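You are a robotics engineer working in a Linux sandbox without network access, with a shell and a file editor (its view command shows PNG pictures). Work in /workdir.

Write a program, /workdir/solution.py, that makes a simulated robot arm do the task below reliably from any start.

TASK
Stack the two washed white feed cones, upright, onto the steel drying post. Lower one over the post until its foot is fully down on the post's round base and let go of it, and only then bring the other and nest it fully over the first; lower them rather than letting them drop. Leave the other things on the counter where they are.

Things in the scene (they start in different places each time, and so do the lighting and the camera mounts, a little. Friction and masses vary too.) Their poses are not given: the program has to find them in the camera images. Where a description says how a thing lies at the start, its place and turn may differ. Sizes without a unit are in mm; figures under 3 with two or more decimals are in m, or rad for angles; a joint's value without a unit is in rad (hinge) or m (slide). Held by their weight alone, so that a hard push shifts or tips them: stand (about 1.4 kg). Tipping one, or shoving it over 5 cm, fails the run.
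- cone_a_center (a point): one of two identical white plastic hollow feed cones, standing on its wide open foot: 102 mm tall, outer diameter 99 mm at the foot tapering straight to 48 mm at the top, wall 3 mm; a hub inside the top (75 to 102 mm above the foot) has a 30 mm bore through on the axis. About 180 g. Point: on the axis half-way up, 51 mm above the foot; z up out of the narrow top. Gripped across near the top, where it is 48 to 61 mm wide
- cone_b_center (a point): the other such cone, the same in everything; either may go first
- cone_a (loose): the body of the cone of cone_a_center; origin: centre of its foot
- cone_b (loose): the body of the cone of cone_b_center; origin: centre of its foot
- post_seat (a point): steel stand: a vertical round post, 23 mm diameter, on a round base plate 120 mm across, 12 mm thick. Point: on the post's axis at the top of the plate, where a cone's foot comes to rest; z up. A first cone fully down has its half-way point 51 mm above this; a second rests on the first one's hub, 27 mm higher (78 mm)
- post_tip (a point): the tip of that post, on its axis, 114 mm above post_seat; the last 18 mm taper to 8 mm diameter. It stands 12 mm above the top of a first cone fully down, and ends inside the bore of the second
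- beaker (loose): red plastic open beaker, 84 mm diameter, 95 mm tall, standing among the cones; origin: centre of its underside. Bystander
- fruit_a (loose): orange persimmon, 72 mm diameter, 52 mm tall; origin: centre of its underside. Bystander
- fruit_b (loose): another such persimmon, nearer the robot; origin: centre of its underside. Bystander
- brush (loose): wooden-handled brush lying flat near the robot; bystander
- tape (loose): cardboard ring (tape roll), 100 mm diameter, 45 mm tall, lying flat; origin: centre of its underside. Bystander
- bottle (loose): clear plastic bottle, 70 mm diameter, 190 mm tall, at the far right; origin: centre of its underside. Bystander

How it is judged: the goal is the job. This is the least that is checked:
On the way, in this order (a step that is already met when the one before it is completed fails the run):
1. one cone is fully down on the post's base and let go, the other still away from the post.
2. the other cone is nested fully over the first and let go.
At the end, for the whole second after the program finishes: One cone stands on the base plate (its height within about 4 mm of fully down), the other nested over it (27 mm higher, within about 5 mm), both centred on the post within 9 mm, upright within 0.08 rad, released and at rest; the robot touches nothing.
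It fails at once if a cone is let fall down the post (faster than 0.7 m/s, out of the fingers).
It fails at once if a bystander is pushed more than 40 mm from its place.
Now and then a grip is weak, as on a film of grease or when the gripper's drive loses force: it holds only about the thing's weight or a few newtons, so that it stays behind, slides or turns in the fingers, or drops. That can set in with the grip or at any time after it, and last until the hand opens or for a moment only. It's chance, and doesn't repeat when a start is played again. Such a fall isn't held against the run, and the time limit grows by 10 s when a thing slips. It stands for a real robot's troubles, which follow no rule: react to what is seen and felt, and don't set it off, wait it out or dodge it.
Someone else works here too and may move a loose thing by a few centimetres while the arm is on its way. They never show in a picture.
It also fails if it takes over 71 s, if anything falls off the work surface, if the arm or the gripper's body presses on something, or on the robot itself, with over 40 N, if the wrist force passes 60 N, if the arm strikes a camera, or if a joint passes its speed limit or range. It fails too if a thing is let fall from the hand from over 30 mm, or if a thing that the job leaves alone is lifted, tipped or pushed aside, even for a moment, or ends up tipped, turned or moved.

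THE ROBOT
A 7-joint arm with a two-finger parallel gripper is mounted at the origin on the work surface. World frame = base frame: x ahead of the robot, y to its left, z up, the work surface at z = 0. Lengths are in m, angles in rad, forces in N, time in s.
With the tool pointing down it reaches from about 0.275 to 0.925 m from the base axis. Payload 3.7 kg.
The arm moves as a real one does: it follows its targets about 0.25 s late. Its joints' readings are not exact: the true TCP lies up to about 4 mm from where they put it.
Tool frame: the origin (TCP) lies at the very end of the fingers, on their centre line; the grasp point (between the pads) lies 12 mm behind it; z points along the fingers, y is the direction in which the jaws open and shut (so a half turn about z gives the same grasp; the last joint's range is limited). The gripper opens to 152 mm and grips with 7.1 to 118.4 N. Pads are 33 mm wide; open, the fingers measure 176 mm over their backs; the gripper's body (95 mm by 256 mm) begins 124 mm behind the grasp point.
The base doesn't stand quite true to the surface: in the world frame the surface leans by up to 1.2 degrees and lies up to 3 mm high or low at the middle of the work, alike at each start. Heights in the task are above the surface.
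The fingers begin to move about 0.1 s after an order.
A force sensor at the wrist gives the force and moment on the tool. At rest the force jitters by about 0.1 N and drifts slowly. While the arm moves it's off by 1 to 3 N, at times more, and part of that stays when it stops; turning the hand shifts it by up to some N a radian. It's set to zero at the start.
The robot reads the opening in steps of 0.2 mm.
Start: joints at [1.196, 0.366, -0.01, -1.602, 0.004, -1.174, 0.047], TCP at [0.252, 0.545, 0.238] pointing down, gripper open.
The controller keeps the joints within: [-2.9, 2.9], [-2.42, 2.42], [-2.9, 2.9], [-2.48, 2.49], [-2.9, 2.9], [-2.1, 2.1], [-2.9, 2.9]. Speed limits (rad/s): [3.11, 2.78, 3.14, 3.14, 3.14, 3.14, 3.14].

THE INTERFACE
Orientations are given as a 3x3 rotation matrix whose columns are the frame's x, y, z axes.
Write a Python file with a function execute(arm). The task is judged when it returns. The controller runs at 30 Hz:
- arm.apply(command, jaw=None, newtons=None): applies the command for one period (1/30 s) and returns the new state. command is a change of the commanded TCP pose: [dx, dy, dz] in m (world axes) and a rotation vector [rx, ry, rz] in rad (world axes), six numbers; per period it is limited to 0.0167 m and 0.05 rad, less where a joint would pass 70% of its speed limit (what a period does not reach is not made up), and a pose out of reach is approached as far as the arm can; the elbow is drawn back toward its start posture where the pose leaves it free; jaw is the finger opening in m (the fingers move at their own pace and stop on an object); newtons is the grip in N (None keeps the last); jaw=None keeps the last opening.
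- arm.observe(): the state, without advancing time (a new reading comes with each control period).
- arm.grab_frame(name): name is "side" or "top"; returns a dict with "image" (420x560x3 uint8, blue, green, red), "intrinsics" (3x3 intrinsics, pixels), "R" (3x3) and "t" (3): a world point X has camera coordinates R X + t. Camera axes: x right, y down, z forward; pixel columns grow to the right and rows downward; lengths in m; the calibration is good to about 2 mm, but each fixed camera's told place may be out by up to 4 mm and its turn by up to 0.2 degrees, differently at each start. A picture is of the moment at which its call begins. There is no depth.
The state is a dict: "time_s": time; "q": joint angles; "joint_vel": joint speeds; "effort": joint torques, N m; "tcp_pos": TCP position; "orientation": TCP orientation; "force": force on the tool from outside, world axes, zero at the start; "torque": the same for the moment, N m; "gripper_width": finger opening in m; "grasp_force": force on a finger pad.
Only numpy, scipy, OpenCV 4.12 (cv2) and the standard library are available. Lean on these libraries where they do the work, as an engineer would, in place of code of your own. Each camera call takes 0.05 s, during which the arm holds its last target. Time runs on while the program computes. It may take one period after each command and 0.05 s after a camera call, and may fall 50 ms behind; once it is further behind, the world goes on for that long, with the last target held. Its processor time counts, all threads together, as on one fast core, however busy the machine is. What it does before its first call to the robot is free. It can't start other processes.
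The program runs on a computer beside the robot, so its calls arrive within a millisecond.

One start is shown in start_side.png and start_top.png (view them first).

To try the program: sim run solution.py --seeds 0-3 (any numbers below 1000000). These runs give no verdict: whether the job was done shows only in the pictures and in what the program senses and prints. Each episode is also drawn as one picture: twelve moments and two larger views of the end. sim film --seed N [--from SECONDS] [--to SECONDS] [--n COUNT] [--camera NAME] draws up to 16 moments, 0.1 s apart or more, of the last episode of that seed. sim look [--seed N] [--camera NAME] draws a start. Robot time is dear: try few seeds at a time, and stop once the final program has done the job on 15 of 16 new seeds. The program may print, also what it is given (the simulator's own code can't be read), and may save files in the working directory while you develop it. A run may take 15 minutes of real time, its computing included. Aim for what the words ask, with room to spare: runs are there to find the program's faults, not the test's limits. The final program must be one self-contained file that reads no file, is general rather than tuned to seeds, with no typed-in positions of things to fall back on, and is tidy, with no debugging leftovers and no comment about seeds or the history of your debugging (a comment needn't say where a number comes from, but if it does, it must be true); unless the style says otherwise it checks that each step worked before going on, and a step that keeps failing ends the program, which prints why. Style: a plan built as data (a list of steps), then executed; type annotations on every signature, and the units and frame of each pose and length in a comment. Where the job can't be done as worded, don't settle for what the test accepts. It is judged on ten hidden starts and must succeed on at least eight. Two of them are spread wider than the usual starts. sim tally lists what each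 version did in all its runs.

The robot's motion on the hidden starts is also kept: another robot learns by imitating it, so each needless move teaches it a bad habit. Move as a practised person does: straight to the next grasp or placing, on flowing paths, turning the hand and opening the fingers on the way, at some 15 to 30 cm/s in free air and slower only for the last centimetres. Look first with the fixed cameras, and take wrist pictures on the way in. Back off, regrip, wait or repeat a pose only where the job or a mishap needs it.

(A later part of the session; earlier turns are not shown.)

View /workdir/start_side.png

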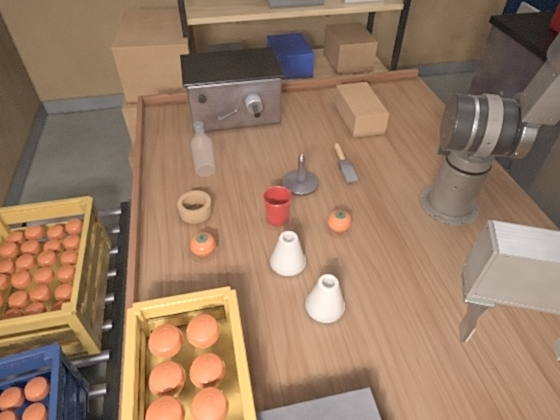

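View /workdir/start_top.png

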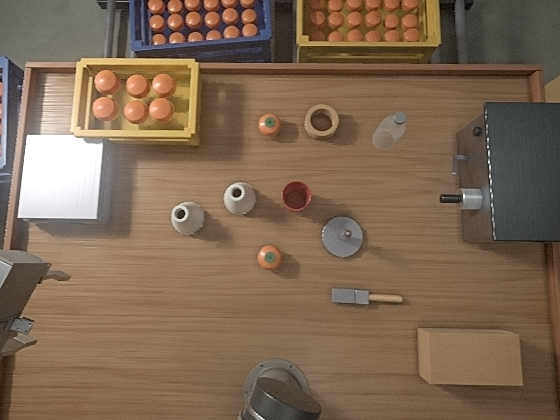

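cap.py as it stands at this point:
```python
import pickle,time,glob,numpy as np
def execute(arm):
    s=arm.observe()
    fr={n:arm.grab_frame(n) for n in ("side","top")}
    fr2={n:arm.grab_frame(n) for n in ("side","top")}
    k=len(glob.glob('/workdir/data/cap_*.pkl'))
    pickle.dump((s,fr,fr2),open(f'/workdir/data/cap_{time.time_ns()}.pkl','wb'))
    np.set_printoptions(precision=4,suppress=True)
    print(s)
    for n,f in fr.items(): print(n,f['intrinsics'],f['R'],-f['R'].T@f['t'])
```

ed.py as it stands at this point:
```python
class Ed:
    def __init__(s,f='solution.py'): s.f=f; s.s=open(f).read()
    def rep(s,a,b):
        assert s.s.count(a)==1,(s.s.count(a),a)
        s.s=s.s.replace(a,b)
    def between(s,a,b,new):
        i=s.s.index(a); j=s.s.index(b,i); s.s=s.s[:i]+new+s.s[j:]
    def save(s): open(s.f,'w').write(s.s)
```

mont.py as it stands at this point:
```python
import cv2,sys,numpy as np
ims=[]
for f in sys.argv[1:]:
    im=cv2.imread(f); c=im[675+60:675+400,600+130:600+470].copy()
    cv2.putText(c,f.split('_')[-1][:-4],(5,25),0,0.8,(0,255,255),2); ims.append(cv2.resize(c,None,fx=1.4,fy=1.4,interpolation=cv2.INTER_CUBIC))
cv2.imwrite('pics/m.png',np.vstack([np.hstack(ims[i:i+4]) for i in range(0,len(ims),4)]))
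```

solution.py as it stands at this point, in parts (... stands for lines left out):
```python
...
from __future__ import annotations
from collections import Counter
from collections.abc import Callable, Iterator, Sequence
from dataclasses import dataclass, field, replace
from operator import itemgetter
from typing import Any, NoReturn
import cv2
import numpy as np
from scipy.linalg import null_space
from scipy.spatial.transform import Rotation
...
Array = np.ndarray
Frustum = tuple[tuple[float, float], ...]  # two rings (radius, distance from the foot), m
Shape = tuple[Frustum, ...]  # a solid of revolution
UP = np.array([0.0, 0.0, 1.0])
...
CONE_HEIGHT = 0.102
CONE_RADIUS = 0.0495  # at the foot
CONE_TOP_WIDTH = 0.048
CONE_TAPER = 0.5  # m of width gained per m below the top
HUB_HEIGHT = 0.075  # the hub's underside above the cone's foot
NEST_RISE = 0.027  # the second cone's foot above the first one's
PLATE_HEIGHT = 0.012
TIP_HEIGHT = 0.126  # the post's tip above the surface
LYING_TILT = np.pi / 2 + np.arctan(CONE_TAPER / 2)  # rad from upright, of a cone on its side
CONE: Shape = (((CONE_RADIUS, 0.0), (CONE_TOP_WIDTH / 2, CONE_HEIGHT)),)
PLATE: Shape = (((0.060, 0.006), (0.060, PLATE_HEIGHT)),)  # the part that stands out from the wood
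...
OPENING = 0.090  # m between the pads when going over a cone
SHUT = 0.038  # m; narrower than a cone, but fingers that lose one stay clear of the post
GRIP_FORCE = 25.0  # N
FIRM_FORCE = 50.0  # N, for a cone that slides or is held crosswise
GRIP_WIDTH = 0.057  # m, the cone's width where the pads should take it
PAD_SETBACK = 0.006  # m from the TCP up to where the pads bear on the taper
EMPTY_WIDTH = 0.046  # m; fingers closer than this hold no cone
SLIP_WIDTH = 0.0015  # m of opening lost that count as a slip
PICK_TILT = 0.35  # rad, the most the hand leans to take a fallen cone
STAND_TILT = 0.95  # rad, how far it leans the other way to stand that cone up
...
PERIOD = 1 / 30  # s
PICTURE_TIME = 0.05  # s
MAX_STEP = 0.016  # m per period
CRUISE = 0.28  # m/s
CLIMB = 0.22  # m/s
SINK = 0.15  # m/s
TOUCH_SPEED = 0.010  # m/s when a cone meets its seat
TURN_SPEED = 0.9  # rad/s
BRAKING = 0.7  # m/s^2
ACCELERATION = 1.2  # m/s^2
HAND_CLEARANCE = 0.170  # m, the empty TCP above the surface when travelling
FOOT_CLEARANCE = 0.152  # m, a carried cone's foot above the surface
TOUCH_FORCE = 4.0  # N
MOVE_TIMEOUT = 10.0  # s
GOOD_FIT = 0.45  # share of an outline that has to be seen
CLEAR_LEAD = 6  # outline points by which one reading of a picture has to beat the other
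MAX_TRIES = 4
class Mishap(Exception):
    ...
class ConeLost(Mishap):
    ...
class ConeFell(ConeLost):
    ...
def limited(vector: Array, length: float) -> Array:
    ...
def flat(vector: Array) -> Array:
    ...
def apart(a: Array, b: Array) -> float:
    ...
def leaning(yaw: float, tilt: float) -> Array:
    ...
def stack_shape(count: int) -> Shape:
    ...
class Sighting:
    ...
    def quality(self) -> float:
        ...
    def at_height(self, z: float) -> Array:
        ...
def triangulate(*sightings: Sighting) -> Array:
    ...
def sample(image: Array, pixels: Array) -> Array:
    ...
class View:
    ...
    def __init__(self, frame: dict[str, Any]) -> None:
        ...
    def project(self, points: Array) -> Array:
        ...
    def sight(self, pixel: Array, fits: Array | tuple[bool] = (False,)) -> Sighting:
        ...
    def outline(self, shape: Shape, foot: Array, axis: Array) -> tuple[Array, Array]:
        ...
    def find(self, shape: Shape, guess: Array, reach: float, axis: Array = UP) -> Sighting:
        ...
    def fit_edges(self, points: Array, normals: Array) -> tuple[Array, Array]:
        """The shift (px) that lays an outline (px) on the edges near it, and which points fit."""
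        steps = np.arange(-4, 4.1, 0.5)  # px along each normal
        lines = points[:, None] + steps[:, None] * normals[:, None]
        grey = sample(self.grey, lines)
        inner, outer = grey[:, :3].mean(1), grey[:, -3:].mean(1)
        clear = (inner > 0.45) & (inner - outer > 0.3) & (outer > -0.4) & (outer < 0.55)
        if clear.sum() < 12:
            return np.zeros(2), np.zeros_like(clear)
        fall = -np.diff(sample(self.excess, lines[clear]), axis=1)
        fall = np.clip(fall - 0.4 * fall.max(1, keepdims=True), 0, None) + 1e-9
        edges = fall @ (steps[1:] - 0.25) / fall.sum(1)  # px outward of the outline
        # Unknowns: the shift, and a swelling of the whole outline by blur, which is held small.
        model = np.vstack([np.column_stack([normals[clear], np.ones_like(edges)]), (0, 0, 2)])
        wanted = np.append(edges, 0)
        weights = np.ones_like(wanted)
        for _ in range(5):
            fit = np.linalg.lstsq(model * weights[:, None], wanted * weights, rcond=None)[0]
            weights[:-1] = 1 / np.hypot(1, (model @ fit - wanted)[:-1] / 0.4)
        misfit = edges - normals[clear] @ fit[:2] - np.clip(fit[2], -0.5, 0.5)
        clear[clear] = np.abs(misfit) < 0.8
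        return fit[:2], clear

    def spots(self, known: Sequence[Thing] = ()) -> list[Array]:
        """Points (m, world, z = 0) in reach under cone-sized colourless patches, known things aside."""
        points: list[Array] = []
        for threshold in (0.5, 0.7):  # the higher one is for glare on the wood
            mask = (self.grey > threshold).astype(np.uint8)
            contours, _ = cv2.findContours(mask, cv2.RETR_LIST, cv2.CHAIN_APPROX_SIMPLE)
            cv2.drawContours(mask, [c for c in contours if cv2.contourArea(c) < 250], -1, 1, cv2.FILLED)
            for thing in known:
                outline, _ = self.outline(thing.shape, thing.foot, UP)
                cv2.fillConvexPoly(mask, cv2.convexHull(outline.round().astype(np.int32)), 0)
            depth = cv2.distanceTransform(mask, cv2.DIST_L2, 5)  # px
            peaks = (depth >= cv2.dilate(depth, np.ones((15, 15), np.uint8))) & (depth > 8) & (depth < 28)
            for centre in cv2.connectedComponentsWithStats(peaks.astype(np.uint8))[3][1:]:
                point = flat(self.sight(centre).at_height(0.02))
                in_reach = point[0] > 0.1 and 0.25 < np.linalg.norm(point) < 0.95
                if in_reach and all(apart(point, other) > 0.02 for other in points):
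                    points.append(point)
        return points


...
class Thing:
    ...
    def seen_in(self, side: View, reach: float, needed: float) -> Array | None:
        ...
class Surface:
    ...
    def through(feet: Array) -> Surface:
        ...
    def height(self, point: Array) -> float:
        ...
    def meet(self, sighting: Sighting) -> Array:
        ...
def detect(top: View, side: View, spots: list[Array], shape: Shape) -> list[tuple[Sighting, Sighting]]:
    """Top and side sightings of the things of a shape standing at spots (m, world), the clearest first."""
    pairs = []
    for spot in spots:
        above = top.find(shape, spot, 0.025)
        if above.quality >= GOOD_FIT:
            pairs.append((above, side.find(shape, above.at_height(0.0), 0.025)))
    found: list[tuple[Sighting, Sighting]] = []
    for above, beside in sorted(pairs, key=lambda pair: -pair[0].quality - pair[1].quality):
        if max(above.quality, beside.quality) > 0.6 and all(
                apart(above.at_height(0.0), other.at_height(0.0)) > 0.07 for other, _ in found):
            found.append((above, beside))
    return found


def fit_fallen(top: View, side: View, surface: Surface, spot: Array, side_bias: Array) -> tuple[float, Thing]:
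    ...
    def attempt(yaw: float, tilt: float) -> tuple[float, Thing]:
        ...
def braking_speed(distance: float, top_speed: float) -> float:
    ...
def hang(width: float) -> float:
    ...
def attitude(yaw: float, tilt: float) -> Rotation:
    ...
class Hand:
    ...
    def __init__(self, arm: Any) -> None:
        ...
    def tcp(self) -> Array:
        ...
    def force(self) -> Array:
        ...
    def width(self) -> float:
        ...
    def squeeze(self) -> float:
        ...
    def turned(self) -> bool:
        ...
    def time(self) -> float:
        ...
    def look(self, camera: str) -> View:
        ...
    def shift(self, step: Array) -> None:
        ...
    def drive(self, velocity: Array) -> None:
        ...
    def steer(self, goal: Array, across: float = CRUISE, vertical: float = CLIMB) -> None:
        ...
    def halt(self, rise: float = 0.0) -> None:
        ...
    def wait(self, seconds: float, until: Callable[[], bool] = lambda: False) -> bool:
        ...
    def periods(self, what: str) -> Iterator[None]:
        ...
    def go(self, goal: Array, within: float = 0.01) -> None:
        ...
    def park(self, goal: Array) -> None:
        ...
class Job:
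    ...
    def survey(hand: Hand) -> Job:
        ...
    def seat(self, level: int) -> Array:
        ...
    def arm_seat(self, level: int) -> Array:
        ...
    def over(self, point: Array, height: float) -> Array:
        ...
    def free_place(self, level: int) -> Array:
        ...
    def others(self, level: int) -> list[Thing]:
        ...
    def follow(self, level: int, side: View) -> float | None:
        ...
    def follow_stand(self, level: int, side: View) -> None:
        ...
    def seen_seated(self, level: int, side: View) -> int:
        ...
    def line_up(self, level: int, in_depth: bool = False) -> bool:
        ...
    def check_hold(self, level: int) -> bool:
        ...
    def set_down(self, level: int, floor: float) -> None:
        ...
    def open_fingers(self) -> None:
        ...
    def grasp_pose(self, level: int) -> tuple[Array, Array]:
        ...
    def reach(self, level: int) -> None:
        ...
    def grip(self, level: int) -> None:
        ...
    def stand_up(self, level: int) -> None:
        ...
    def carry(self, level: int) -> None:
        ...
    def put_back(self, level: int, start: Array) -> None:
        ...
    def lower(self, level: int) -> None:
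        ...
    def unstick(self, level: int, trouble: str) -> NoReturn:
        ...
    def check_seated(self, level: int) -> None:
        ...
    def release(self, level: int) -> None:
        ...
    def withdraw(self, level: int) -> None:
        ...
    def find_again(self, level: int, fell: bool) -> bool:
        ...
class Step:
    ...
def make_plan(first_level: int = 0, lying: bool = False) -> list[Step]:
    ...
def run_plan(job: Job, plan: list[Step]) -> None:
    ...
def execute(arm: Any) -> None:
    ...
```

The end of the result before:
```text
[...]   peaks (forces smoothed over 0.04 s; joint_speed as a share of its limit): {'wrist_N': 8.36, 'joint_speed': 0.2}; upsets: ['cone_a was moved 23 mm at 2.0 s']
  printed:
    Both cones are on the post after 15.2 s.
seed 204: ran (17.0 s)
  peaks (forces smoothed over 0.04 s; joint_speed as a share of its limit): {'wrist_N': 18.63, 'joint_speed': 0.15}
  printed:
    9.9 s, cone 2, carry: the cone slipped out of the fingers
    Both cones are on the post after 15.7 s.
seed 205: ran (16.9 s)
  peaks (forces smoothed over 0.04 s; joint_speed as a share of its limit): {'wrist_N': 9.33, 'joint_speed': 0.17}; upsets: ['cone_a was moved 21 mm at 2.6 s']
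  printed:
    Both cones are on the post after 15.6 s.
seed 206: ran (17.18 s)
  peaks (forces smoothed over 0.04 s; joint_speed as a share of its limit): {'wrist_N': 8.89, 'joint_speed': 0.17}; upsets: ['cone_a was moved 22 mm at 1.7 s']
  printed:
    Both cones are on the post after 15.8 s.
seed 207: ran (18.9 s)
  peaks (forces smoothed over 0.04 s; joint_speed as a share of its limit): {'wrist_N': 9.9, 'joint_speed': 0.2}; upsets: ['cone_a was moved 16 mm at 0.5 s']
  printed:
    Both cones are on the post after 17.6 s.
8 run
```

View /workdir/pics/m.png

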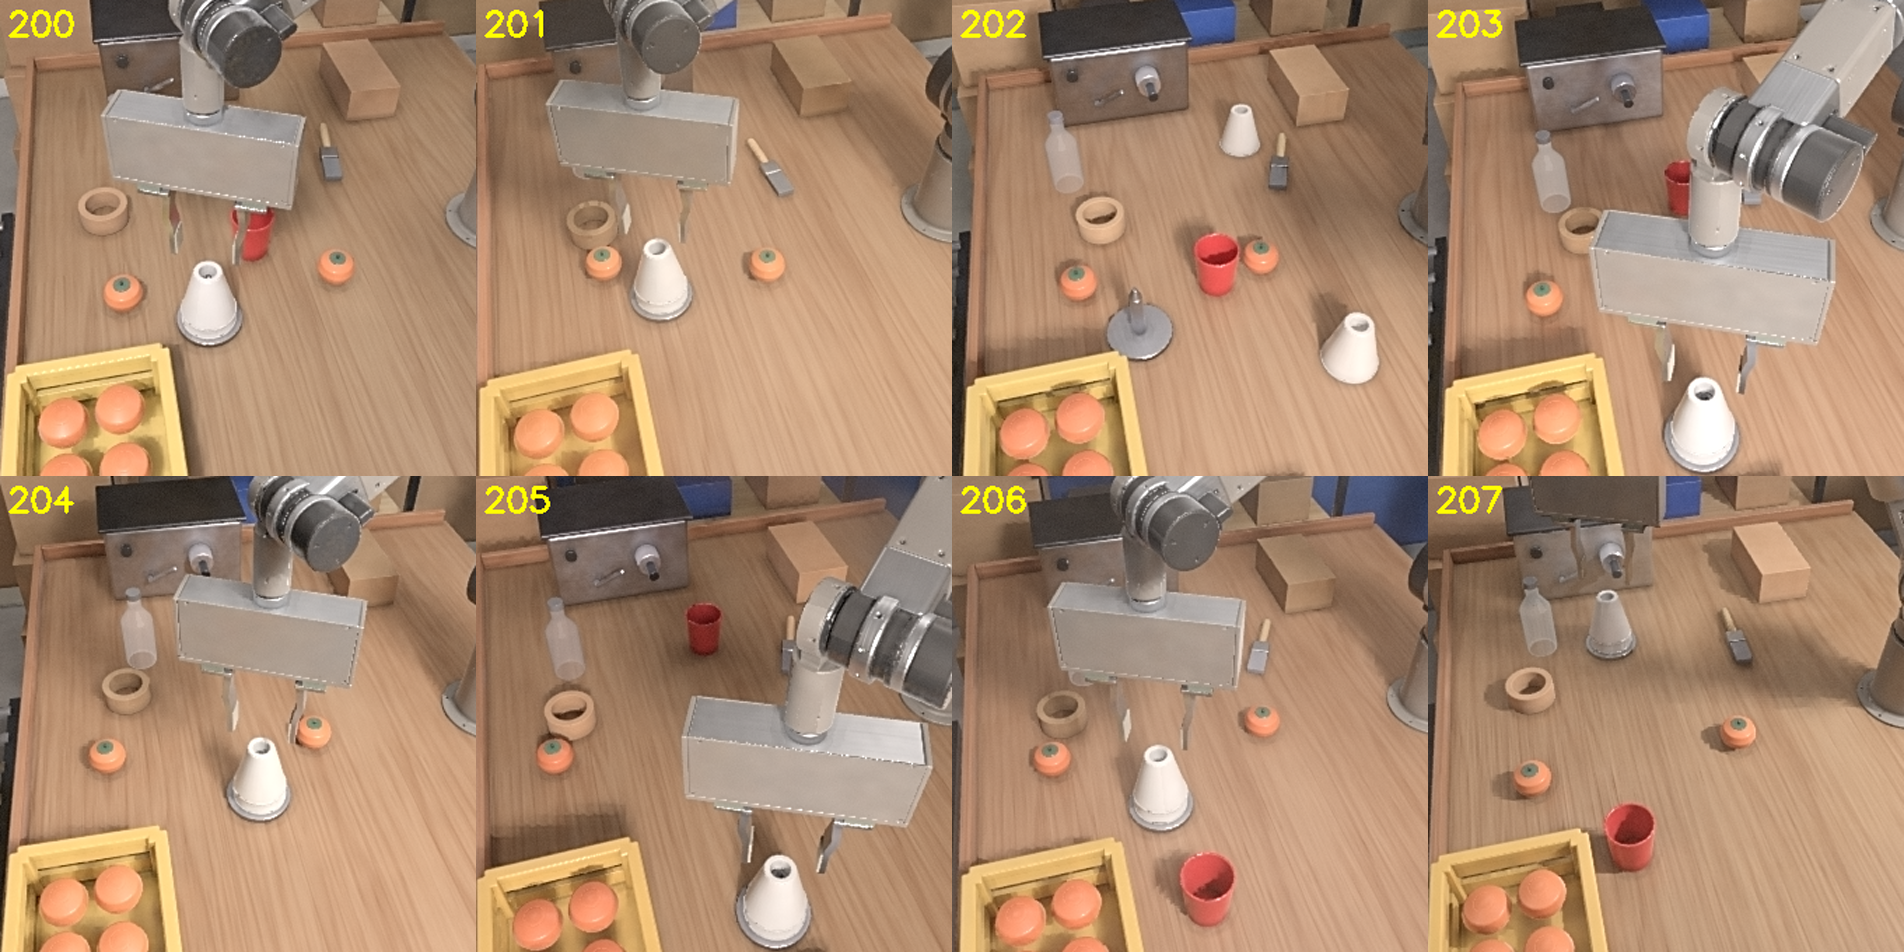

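```bash
cd /workdir; sim run cap.py --seeds 202 >/dev/null; ls data/cap* | tail -1; sim run cap.py --seeds 300-339 | tail -1; cat > t6.py <<'E'
import pickle,glob,time
from solution import *
np.set_printoptions(precision=2,suppress=True,linewidth=200)
bad=[]
for i,f in enumerate(sorted(glob.glob('data/cap*'))):
    d=pickle.load(open(f,'rb'))
    top,side=View(d[1]['top']),View(d[1]['side']); sp=top.spots()
    out=[detect(top,side,sp,sh) for sh in (PLATE,CONE)]
    q=[[(round(a.quality,2),round(b.quality,2)) for a,b in o] for o in out]
    if [len(o) for o in out]!=[1,2] or min(min(p) for o in q for p in o)<0.65:
        print(i,q,[a.at_height(0)[:2] for o in out for a,b in o]); bad.append((top,d[1]['top']['image']))
ims=[np.hstack([im[90:330,80:480],cv2.cvtColor(np.clip(v.grey*170+40,0,255).astype(np.uint8),8)[90:330,80:480]]) for v,im in bad][:8]
if len(ims)%2: ims.append(ims[0]*0)
if ims: cv2.imwrite('pics/m.png',cv2.resize(np.vstack([np.hstack(ims[i:i+2]) for i in range(0,len(ims),2)]),None,fx=1.25,fy=1.25))
E
python3 t6.py
```

View /workdir/pics/m.png

```text
data/cap_1799220450505796704.pkl
40 run
9 [[(1.0, 0.97)], [(0.89, 1.0), (0.62, 1.0)]] [array([0.58, 0.31]), array([ 0.4 , -0.28]), array([0.56, 0.16])]
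14 [[(0.98, 0.92)], [(0.84, 0.98)]] [array([0.68, 0.14]), array([ 0.35, -0.36])]
15 [[(1.0, 0.95)], [(0.92, 0.98), (0.53, 0.8)]] [array([0.61, 0.34]), array([ 0.46, -0.33]), array([0.58, 0.18])]
24 [[(1.0, 0.88)], [(0.8, 0.92), (0.45, 0.78)]] [array([ 0.44, -0.25]), array([0.59, 0.24]), array([0.57, 0.1 ])]
25 [[(1.0, 0.88)], [(0.98, 0.77), (1.0, 0.52)]] [array([0.63, 0.02]), array([0.58, 0.26]), array([0.69, 0.15])]
27 [[(1.0, 0.97)], [(0.94, 0.98), (0.5, 0.62)]] [array([0.34, 0.36]), array([ 0.41, -0.25]), array([0.68, 0.13])]
28 [[(1.0, 0.61)], [(0.72, 0.94), (0.78, 0.86)]] [array([ 0.42, -0.26]), array([0.43, 0.28]), array([0.63, 0.31])]
30 [[(1.0, 0.94)], [(0.95, 1.0), (0.62, 0.84)]] [array([0.46, 0.32]), array([ 0.57, -0.33]), array([0.58, 0.22])]
36 [[(1.0, 0.91)], [(0.88, 1.0), (0.62, 0.92)]] [array([0.65, 0.26]), array([ 0.5 , -0.22]), array([0.43, 0.36])]
```

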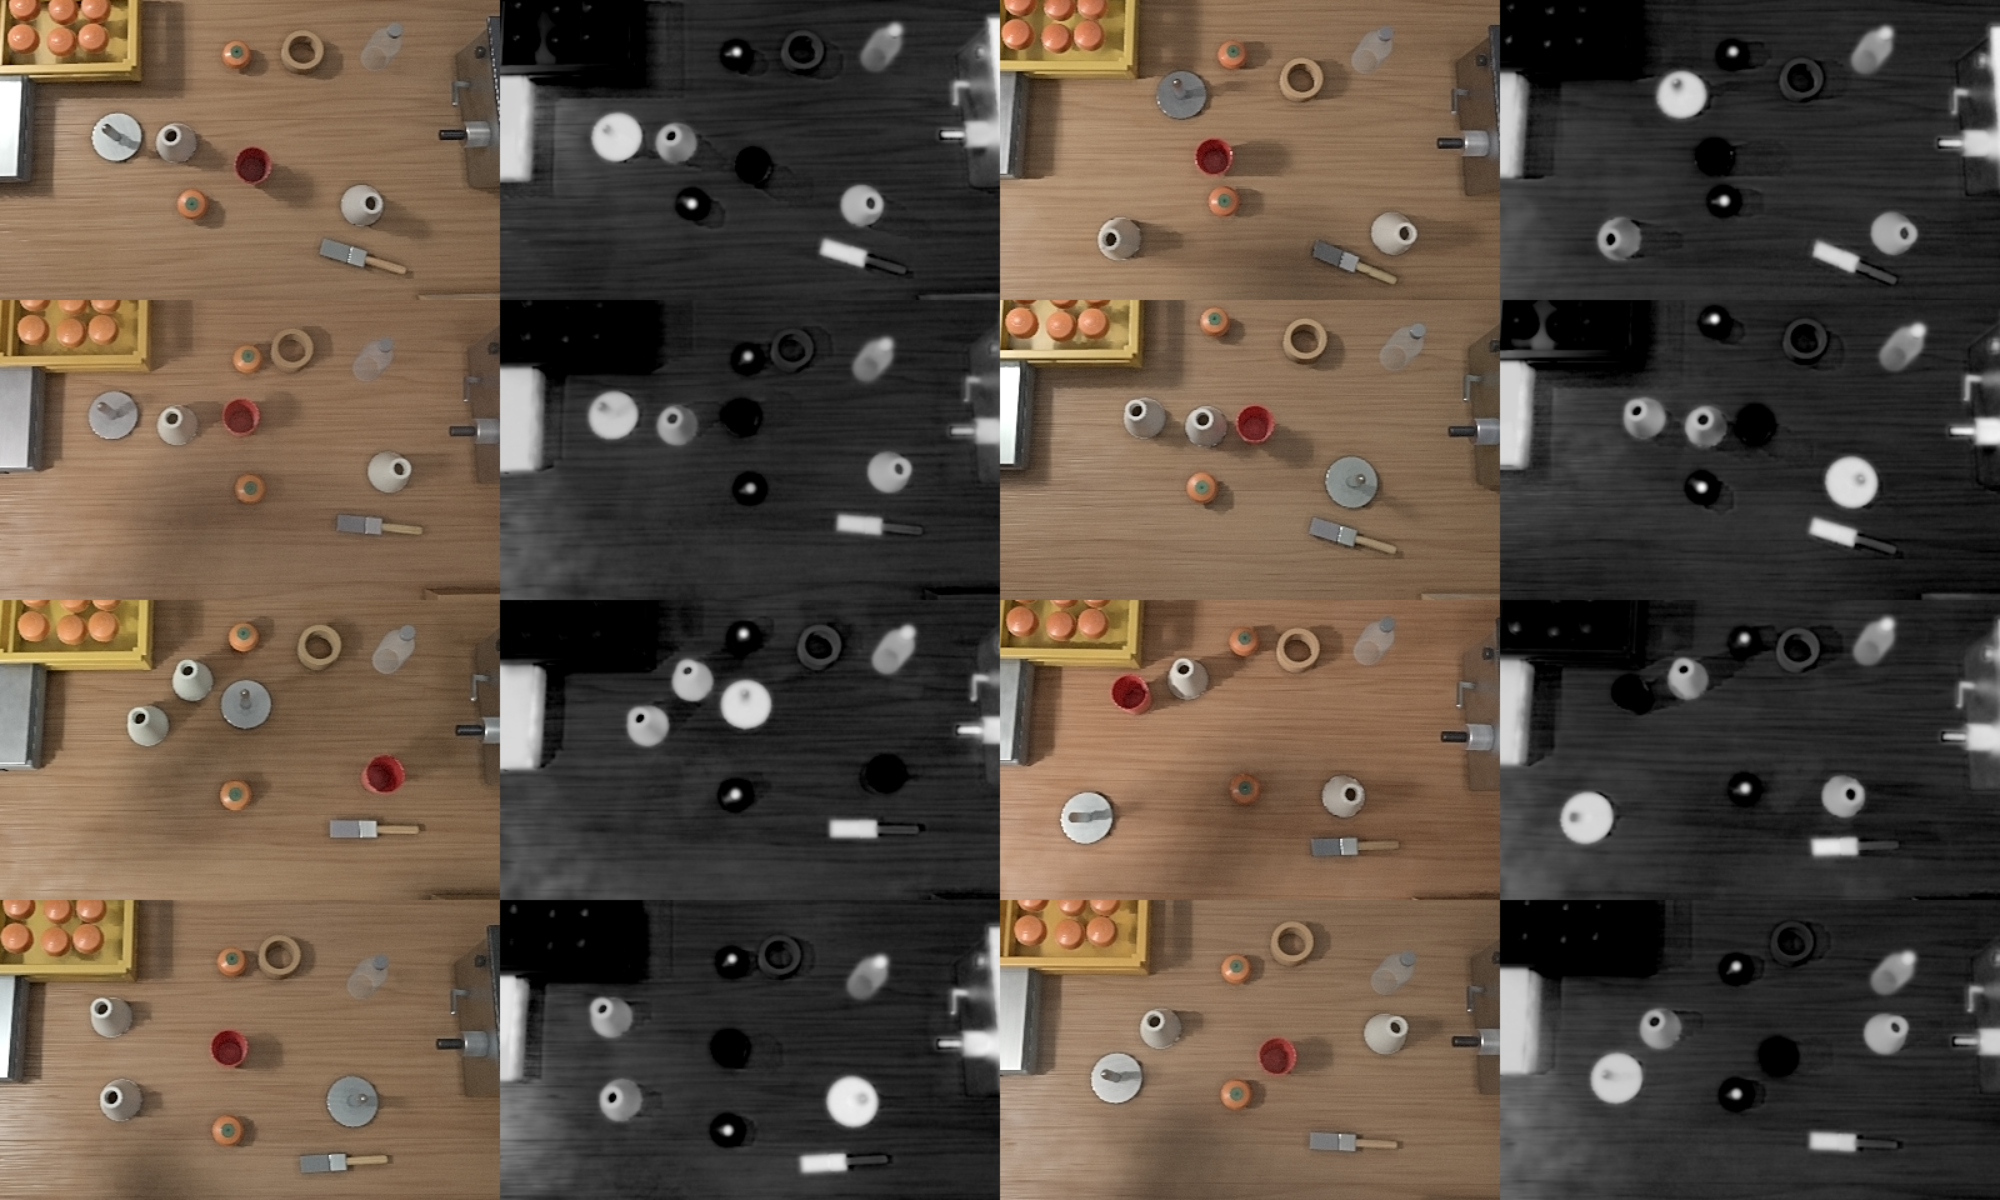

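```bash
cd /workdir; cat > t7.py <<'E'
import pickle,glob,sys,numpy as np
np.set_printoptions(precision=2,suppress=True,linewidth=200)
D=[pickle.load(open(f,'rb')) for f in sorted(glob.glob('data/cap*'))]
src=open('solution.py').read()
import types
def test(src):
    m=types.ModuleType('m'); sys.modules['m']=m; exec(src,m.__dict__)
    tq,sq,fq,res,miss=[],[],[],[],0
    for i,d in enumerate(D):
        top,side=m.View(d[1]['top']),m.View(d[1]['side']); sp=top.spots()
        def pairs(sh,sp):
            o=[]
            for s in sp:
                a=top.find(sh,s,0.025); o.append((a,side.find(sh,a.at_height(0),0.025)))
            o.sort(key=lambda p:-p[0].quality-p[1].quality); k=[]
            for p in o:
                if all(m.apart(p[0].at_height(0),q[0].at_height(0))>0.07 for q in k): k.append(p)
            return k
        P=pairs(m.PLATE,sp); C=pairs(m.CONE,[s for s in sp if m.apart(s,P[0][0].at_height(0))>0.06])
        T=P[:1]+C[:2]
        tq+=[a.quality for a,b in T]; sq+=[b.quality for a,b in T]
        fq.append(max(a.quality+b.quality for a,b in P[1:]+C[2:]))
        S=m.Surface.through(np.array([m.triangulate(*p) for p in T]))
        b=np.array([m.triangulate(*p)[2]-0.0135*p[0].at_height(0)[1] for p in T]); res.append(np.abs(b-b.mean()).max()*1e3)
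    tq,sq=np.array(tq),np.array(sq)
    print('top',np.sort(tq)[:5],'side',np.sort(sq)[:4],'sum',np.sort(tq+sq)[:3],'false',np.sort(fq)[-3:],'res',np.sort(res)[-4:],np.mean(res).round(2))
test(src)
for inner,con in ((0.3,0.2),(0.2,0.15),(0.2,0.2)):
  for th in ("(0.5, 0.7)","(0.35, 0.6)"):
    print(inner,con,th)
    test(src.replace("(inner > 0.45) & (inner - outer > 0.3)",f"(inner > {inner}) & (inner - outer > {con})").replace("in (0.5, 0.7)","in "+th))
E
python3 t7.py
```

```text
top [0.42 0.45 0.5  0.53 0.62] side [0.52 0.61 0.62 0.66] sum [1.12 1.23 1.27] false [0.66 0.66 0.66] res [2.98 3.4  3.89 3.93] 1.49
0.3 0.2 (0.5, 0.7)
top [0.64 0.72 0.77 0.77 0.8 ] side [0.61 0.61 0.73 0.75] sum [1.5  1.55 1.59] false [0.64 0.66 0.66] res [2.99 3.3  3.9  3.94] 1.48
0.3 0.2 (0.35, 0.6)
top [0.64 0.72 0.77 0.78 0.8 ] side [0.61 0.61 0.73 0.75] sum [1.5  1.55 1.59] false [0.66 0.66 0.7 ] res [2.99 3.28 3.88 3.95] 1.48
0.2 0.15 (0.5, 0.7)
top [0.77 0.8  0.8  0.8  0.81] side [0.61 0.61 0.75 0.77] sum [1.58 1.61 1.61] false [0.66 0.67 0.72] res [2.99 3.25 3.9  3.94] 1.48
0.2 0.15 (0.35, 0.6)
top [0.78 0.8  0.8  0.8  0.8 ] side [0.61 0.61 0.75 0.77] sum [1.58 1.61 1.61] false [0.66 0.67 0.72] res [2.99 3.25 3.88 3.95] 1.47
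0.2 0.2 (0.5, 0.7)
top [0.77 0.78 0.8  0.8  0.81] side [0.61 0.61 0.75 0.77] sum [1.56 1.61 1.61] false [0.66 0.69 0.73] res [2.99 3.25 3.9  3.94] 1.48
0.2 0.2 (0.35, 0.6)
top [0.78 0.78 0.8  0.8  0.8 ] side [0.61 0.61 0.75 0.77] sum [1.56 1.61 1.61] false [0.66 0.67 0.72] res [2.99 3.25 3.88 3.95] 1.48
```

```bash
cd /workdir; cp solution.py v2.py; python3 - <<'E'
from ed import Ed
e=Ed()
e.rep("(inner > 0.45) & (inner - outer > 0.3) & (outer > -0.4) & (outer < 0.55)","(inner > 0.25) & (inner - outer > 0.18) & (outer > -0.4) & (outer < 0.55)")
e.rep("(0.5, 0.7):  # the higher one is for glare on the wood","(0.35, 0.5, 0.7):  # from a cone in shade to glare on the wood")
e.between("    pairs = []\n    for spot in spots:","    found: list",'''    aboves = [top.find(shape, spot, 0.025) for spot in spots]
    pairs = [(above, side.find(shape, above.at_height(0.0), 0.025)) for above in aboves if above.quality > 0.25]
''')
e.rep("max(above.quality, beside.quality) > 0.6 and","above.quality + beside.quality > 2 * GOOD_FIT and")
e.save()
E
cat > t8.py <<'E'
import pickle,glob,time,numpy as np,v2,solution as S
np.set_printoptions(precision=2,suppress=True,linewidth=200)
class A:
    def __init__(s,fr,st): s.fr=fr; s.st=st
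    def observe(s): return s.st
    def grab_frame(s,n): return s.fr[n]
dl=[];ql=[]
for f in sorted(glob.glob('data/run*'))[4:]:
    log,fr=pickle.load(open(f,'rb'))
    J=[m.Job.survey(m.Hand(A({n:F for t,n,F,k in fr[:2]},log[0][3]))) for m in (v2,S)]
    out=[[],[]]
    for t,n,F,k in fr[2:]:
        if n!='side': continue
        s=log[k-1][3]; V=[m.View(F) for m in (v2,S)]
        if 0.05<s['gripper_width']<0.06 and s['orientation'][2,2]<-0.99:
            g=s['tcp_pos']-S.hang(s['gripper_width'])*S.UP+J[1].stand.side_bias
            r=[v.find(S.CONE,g,0.015) for v in V]; ac=np.cross(S.UP,g-V[0].eye); ac/=np.linalg.norm(ac)
            dl.append(ac@(r[0].at_height(g[2])-r[1].at_height(g[2]))*1e3); ql.append([x.quality for x in r])
    for i in (0,1):
        V=(v2,S)[i].View; side=[F for t,n,F,k in fr if n=='side']
        out[i]=[J[i].seen_seated(0,V(side[0])),J[i].seen_seated(0,V(side[len(side)*5//8])),J[i].seen_seated(1,V(side[len(side)*5//8])),J[i].seen_seated(1,V(side[-1]))]
    print(out)
print(np.sort(np.abs(dl))[-8:],np.mean(np.abs(dl)),np.sort(ql,0)[:5].T)
X=[];B=[];dm=[];T=[]
for f in sorted(glob.glob('data/cap*')):
    d=pickle.load(open(f,'rb')); t=time.time(); j=S.Job.survey(S.Hand(A(d[1],d[0]))); T.append(time.time()-t)
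    X+=[j.stand.foot,*[c.foot for c in j.cones]]
    top=S.View(d[1]['top']); sp=[s for s in top.spots() if s[0]>0.7 and -0.48<s[1]<-0.2 and all(S.apart(s,x)>0.06 for x in X[-3:])]
    if not sp: print('no bottle'); continue
    b=top.find((((0.035,0),(0.035,0.125)),),sp[0],0.06).at_height(0); B.append(b)
    dm.append(min(S.apart(b,c.foot+u*(j.stand.foot-c.foot)) for c in j.cones for u in np.linspace(0,1,50)))
X=np.array(X);B=np.array(B);print(len(T),max(T),X.min(0),X.max(0),X[X[:,1]<-0.2].max(0),B.min(0),B.max(0),np.sort(dm)[:5])
E
python3 t8.py
```

```text
[[-8, 18, -22, 31], [-8, 18, -22, 30]]
[[-10, 17, -22, 34], [-10, 18, -25, 34]]
[[-12, 17, -20, 38], [-12, 19, -21, 40]]
[[-9, 25, -18, 37], [-10, 27, -20, 38]]
[[-12, 9, -4, 24], [-12, 15, -13, 25]]
[[-11, 16, -14, 22], [-11, 15, -14, 26]]
[[-10, 21, -24, 19], [-11, 21, -24, 23]]
[[-9, 15, -18, 27], [-9, 15, -18, 27]]
[[-9, -13, -6, -5], [-8, -12, -6, -5]]
[[-9, -10, -5, 13], [-8, -9, -5, 15]]
[[-9, -13, -5, 20], [-8, -12, -5, 19]]
[[-10, 17, -25, 35], [-10, 17, -25, 35]]
[[-11, 18, -19, 25], [-11, 18, -21, 28]]
[[-11, 17, -19, 23], [-11, 17, -20, 26]]
[[-16, 28, -43, 23], [-17, 30, -42, 24]]
[[-9, 1, 2, 14], [-10, 0, 3, 9]]
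[[-9, 20, -24, 31], [-11, 21, -26, 33]]
[[-9, 13, -13, 0], [-10, 13, -12, -1]]
[[-12, 20, -36, 28], [-12, 20, -35, 29]]
[[-10, 16, -27, 27], [-11, 18, -30, 34]]
[[-12, 21, -33, 26], [-12, 19, -36, 27]]
[[-10, 23, -46, 23], [-8, 25, -47, 20]]
[0.67 0.69 1.   1.3  1.79 2.59 2.98 2.99] 0.2392334725524502 [[0.11 0.14 0.16 0.19 0.19]
 [0.16 0.16 0.19 0.2  0.23]]
no bottle
no bottle
55 0.22505903244018555 [ 0.33 -0.38 -0.01] [0.7  0.41 0.01] [ 0.57 -0.21  0.  ] [ 0.7  -0.37 -0.  ] [ 0.8  -0.27  0.  ] [0.13 0.18 0.19 0.2  0.21]
```

```bash
cd /workdir; md5sum solution.py; sim run solution.py --seeds 202 | grep -v drawn; sim run solution.py --seeds 400-407 | grep -v drawn; python3 mont.py $(ls -t pics/film_*_40?.png | head -8 | sort)
```

View /workdir/pics/m.png

```text
031afa53ac7bfcc27fbb28e0f5c51825  solution.py
seed 202: ran (18.48 s)
  peaks (forces smoothed over 0.04 s; joint_speed as a share of its limit): {'wrist_N': 8.49, 'joint_speed': 0.19}
  printed:
    Both cones are on the post after 17.1 s.
1 run
seed 400: ran (18.75 s)
  peaks (forces smoothed over 0.04 s; joint_speed as a share of its limit): {'wrist_N': 13.14, 'joint_speed': 0.22}
  printed:
    Both cones are on the post after 17.4 s.
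seed 401: ran (18.93 s)
  peaks (forces smoothed over 0.04 s; joint_speed as a share of its limit): {'wrist_N': 9.02, 'joint_speed': 0.2}; upsets: ['cone_a was moved 19 mm at 10.3 s']
  printed:
    Both cones are on the post after 17.6 s.
seed 402: ran (16.65 s)
  peaks (forces smoothed over 0.04 s; joint_speed as a share of its limit): {'wrist_N': 8.45, 'joint_speed': 0.16}; upsets: ['cone_a was moved 20 mm at 8.7 s']
  printed:
    Both cones are on the post after 15.3 s.
seed 403: ran (16.78 s)
  peaks (forces smoothed over 0.04 s; joint_speed as a share of its limit): {'wrist_N': 11.4, 'joint_speed': 0.17}; upsets: ['cone_a was moved 28 mm at 1.1 s']
  printed:
    Both cones are on the post after 15.4 s.
seed 404: ran (18.27 s)
  peaks (forces smoothed over 0.04 s; joint_speed as a share of its limit): {'wrist_N': 12.27, 'joint_speed': 0.22}; upsets: ['cone_a was moved 27 mm at 10.2 s']
  printed:
    Both cones are on the post after 16.9 s.
seed 405: ran (19.13 s)
  peaks (forces smoothed over 0.04 s; joint_speed as a share of its limit): {'wrist_N': 19.48, 'joint_speed': 0.21}
  printed:
    4.1 s, cone 1, carry: the cone slipped out of the fingers
    Both cones are on the post after 17.8 s.
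seed 406: ran (15.63 s)
  peaks (forces smoothed over 0.04 s; joint_speed as a share of its limit): {'wrist_N': 9.82, 'joint_speed': 0.18}
  printed:
    Both cones are on the post after 14.3 s.
seed 407: ran (19.63 s)
  peaks (forces smoothed over 0.04 s; joint_speed as a share of its limit): {'wrist_N': 12.02, 'joint_speed': 0.17}
  printed:
    4.2 s, cone 1, carry: the cone slipped out of the fingers
    Both cones are on the post after 18.3 s.
8 run
```

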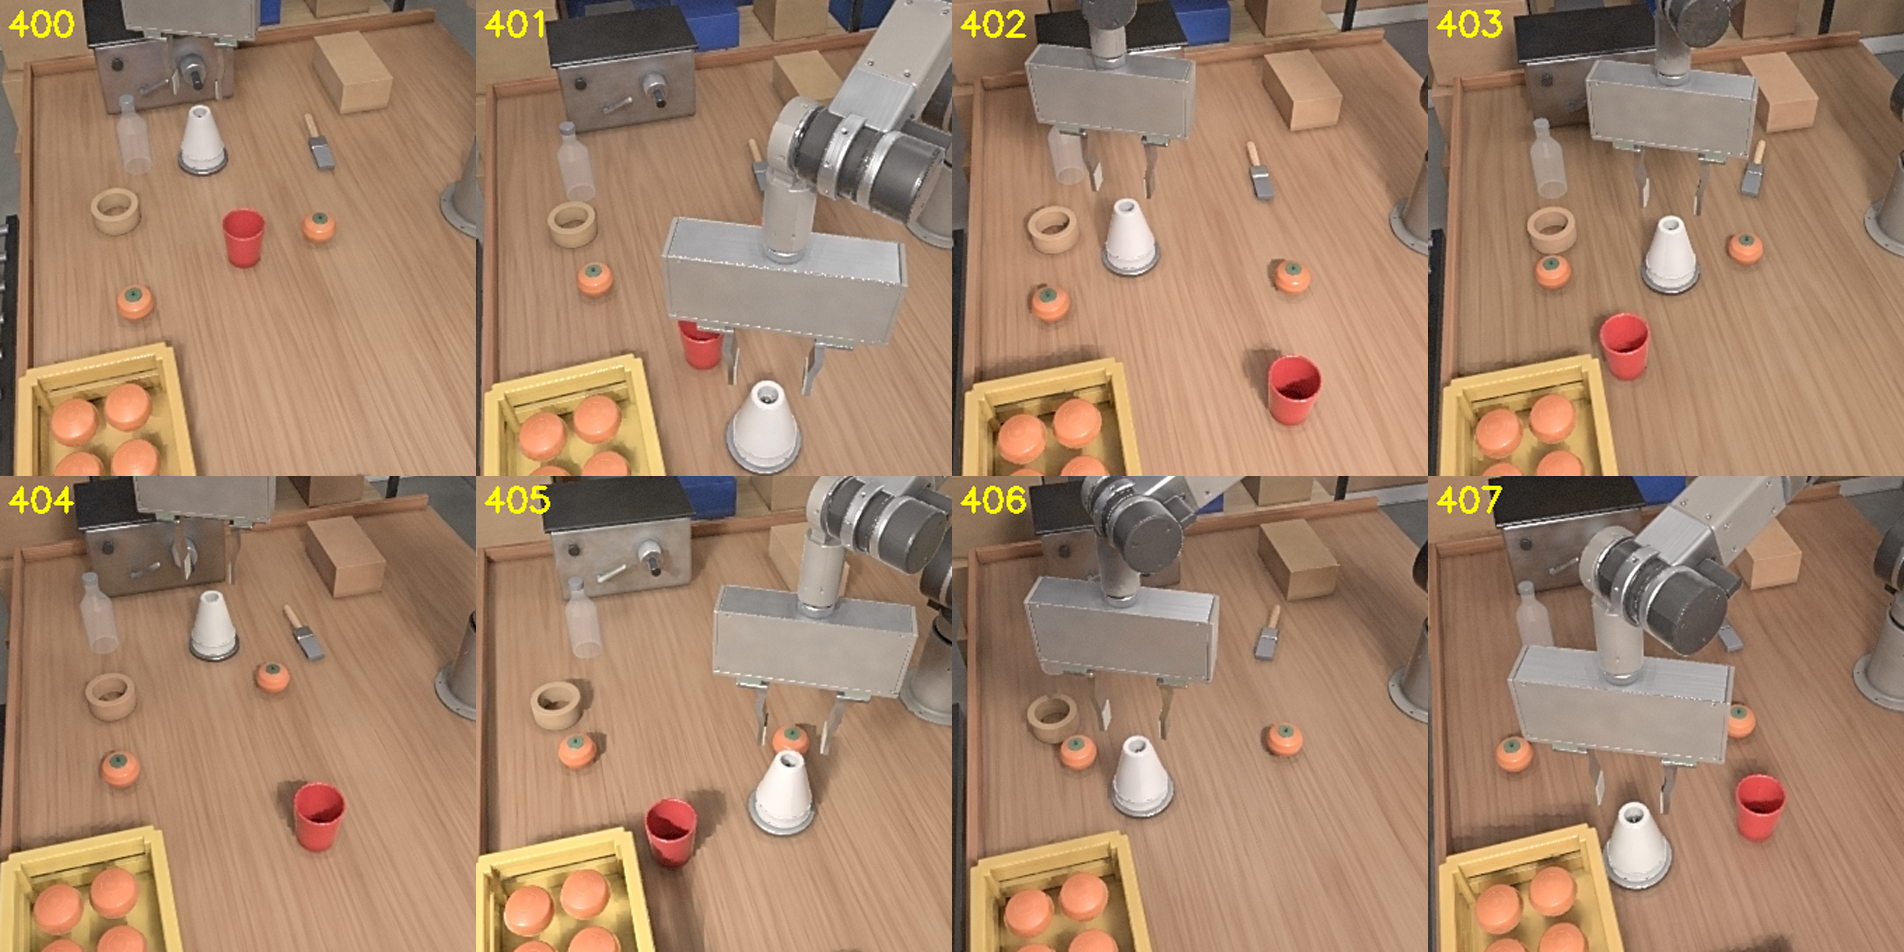

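```bash
cd /workdir; sim run solution.py --seeds 408-415 | grep -v drawn; python3 mont.py $(ls -t pics/film_*_4??.png | head -8 | sort); md5sum solution.py; sim tally | tail -8; grep -n -i -E "dbg|seed|print" solution.py
```

View /workdir/pics/m.png

```text
seed 408: ran (16.18 s)
  peaks (forces smoothed over 0.04 s; joint_speed as a share of its limit): {'wrist_N': 12.1, 'joint_speed': 0.18}; upsets: ['cone_a was moved 26 mm at 1.5 s']
  printed:
    Both cones are on the post after 14.8 s.
seed 409: ran (18.78 s)
  peaks (forces smoothed over 0.04 s; joint_speed as a share of its limit): {'wrist_N': 11.77, 'joint_speed': 0.2}
  printed:
    Both cones are on the post after 17.4 s.
seed 410: ran (16.1 s)
  peaks (forces smoothed over 0.04 s; joint_speed as a share of its limit): {'wrist_N': 8.74, 'joint_speed': 0.16}
  printed:
    Both cones are on the post after 14.8 s.
seed 411: ran (17.87 s)
  peaks (forces smoothed over 0.04 s; joint_speed as a share of its limit): {'wrist_N': 19.65, 'joint_speed': 0.15}; upsets: ['cone_a was moved 29 mm at 1.3 s']
  printed:
    10.6 s, cone 2, carry: the cone slipped out of the fingers
    Both cones are on the post after 16.5 s.
seed 412: ran (15.58 s)
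  peaks (forces smoothed over 0.04 s; joint_speed as a share of its limit): {'wrist_N': 14.93, 'joint_speed': 0.17}
  printed:
    Both cones are on the post after 14.2 s.
seed 413: ran (18.75 s)
  peaks (forces smoothed over 0.04 s; joint_speed as a share of its limit): {'wrist_N': 9.32, 'joint_speed': 0.17}; upsets: ['cone_a was moved 29 mm at 8.6 s']
  printed:
    10.7 s, cone 2, carry: the cone slipped out of the fingers
    Both cones are on the post after 17.4 s.
seed 414: ran (15.9 s)
  peaks (forces smoothed over 0.04 s; joint_speed as a share of its limit): {'wrist_N': 14.4, 'joint_speed': 0.22}
  printed:
    Both cones are on the post after 14.6 s.
seed 415: ran (16.25 s)
  peaks (forces smoothed over 0.04 s; joint_speed as a share of its limit): {'wrist_N': 10.45, 'joint_speed': 0.21}
  printed:
    Both cones are on the post after 14.9 s.
8 run
031afa53ac7bfcc27fbb28e0f5c51825  solution.py
version 15, dev13.py: 1 runs, on seeds 13; peak wrist force 12 N, highest fall 0 mm, largest shift of a thing to be left alone 0 mm
version 16, dev12.py: 1 runs, on seeds 12; peak wrist force 28 N, highest fall 0 mm, largest shift of a thing to be left alone 0 mm
version 17, solution.py: 8 runs, on seeds 100-107; peak wrist force 28 N, highest fall 0 mm, largest shift of a thing to be left alone 0 mm
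version 18, dev.py: 1 runs, on seeds 102; peak wrist force 28 N, highest fall 0 mm, largest shift of a thing to be left alone 0 mm
version 19, dev.py: 2 runs, on seeds 100,102; peak wrist force 26 N, highest fall 0 mm, largest shift of a thing to be left alone 0 mm
version 20, dev1.py: 1 runs, on seeds 101; peak wrist force 18 N, highest fall 110 mm, largest shift of a thing to be left alone 0 mm
version 21, solution.py: 8 runs, on seeds 200-207; peak wrist force 19 N, highest fall 0 mm, largest shift of a thing to be left alone 0 mm
version 22, solution.py as it stands: 17 runs, on seeds 202,400-415; peak wrist force 20 N, highest fall 0 mm, largest shift of a thing to be left alone 0 mm
857:            print(f"{job.hand.time:.1f} s, {report}")
871:        print(f"Both cones are on the post after {hand.time:.1f} s.")
873:        print(f"Giving up: {mishap}.")
```

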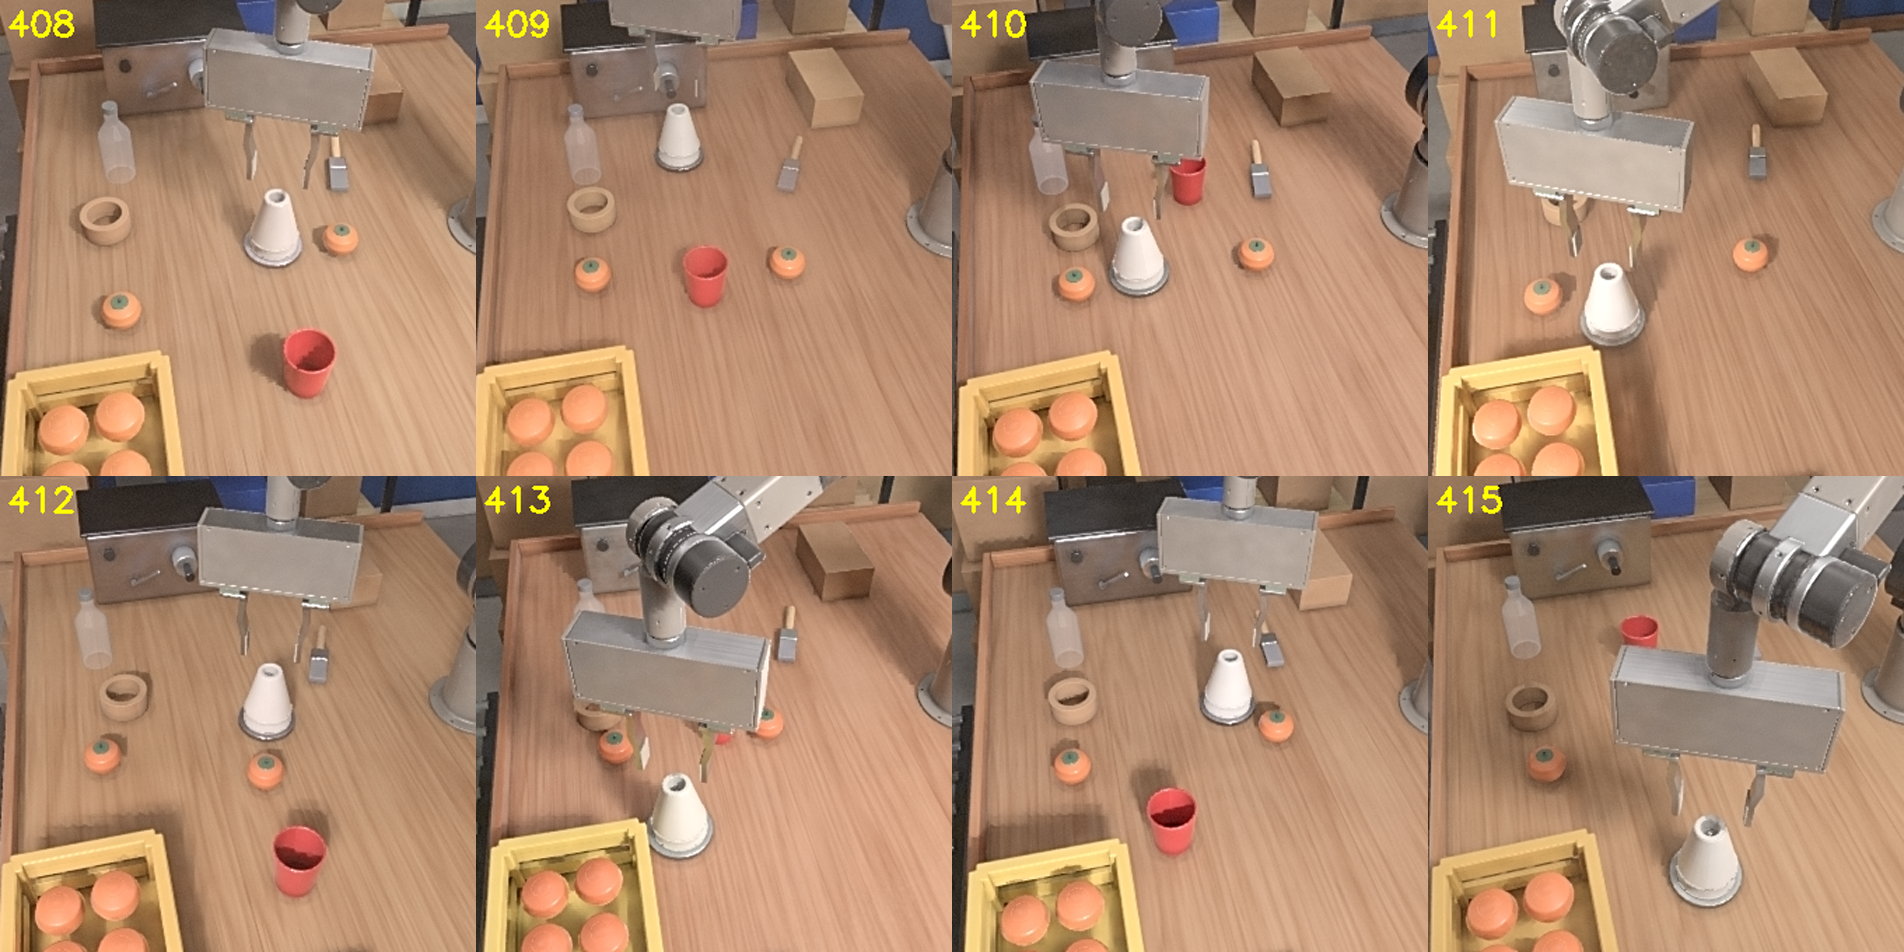

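```bash
cd /workdir; sim tally; mkdir -p dev && mv cap.py dev*.py dbg.py drop.py dq.py dump.py ed.py edge.py ex*.py fv.py miss.py mont.py rec.py sp.py t[0-9]*.py topple.py v1.py v2.py vis.py data dev/; rm -rf __pycache__; ls; md5sum solution.py
```

```text
versions 1-10: 73 runs
version 11, dev7.py: 1 runs, on seeds 7; peak wrist force 51 N, highest fall 22 mm, largest shift of a thing to be left alone 0 mm
version 12, dev7.py: 1 runs, on seeds 7; peak wrist force 15 N, highest fall 22 mm, largest shift of a thing to be left alone 0 mm
version 13, dev11.py: 1 runs, on seeds 11; peak wrist force 18 N, highest fall 0 mm, largest shift of a thing to be left alone 0 mm
version 14, dev12.py: 1 runs, on seeds 12; peak wrist force 15 N, highest fall 0 mm, largest shift of a thing to be left alone 0 mm
version 15, dev13.py: 1 runs, on seeds 13; peak wrist force 12 N, highest fall 0 mm, largest shift of a thing to be left alone 0 mm
version 16, dev12.py: 1 runs, on seeds 12; peak wrist force 28 N, highest fall 0 mm, largest shift of a thing to be left alone 0 mm
version 17, solution.py: 8 runs, on seeds 100-107; peak wrist force 28 N, highest fall 0 mm, largest shift of a thing to be left alone 0 mm
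version 18, dev.py: 1 runs, on seeds 102; peak wrist force 28 N, highest fall 0 mm, largest shift of a thing to be left alone 0 mm
version 19, dev.py: 2 runs, on seeds 100,102; peak wrist force 26 N, highest fall 0 mm, largest shift of a thing to be left alone 0 mm
version 20, dev1.py: 1 runs, on seeds 101; peak wrist force 18 N, highest fall 110 mm, largest shift of a thing to be left alone 0 mm
version 21, solution.py: 8 runs, on seeds 200-207; peak wrist force 19 N, highest fall 0 mm, largest shift of a thing to be left alone 0 mm
version 22, solution.py as it stands: 17 runs, on seeds 202,400-415; peak wrist force 20 N, highest fall 0 mm, largest shift of a thing to be left alone 0 mm
dev
pics
solution.py
start_side.png
start_top.png
031afa53ac7bfcc27fbb28e0f5c51825  solution.py
```

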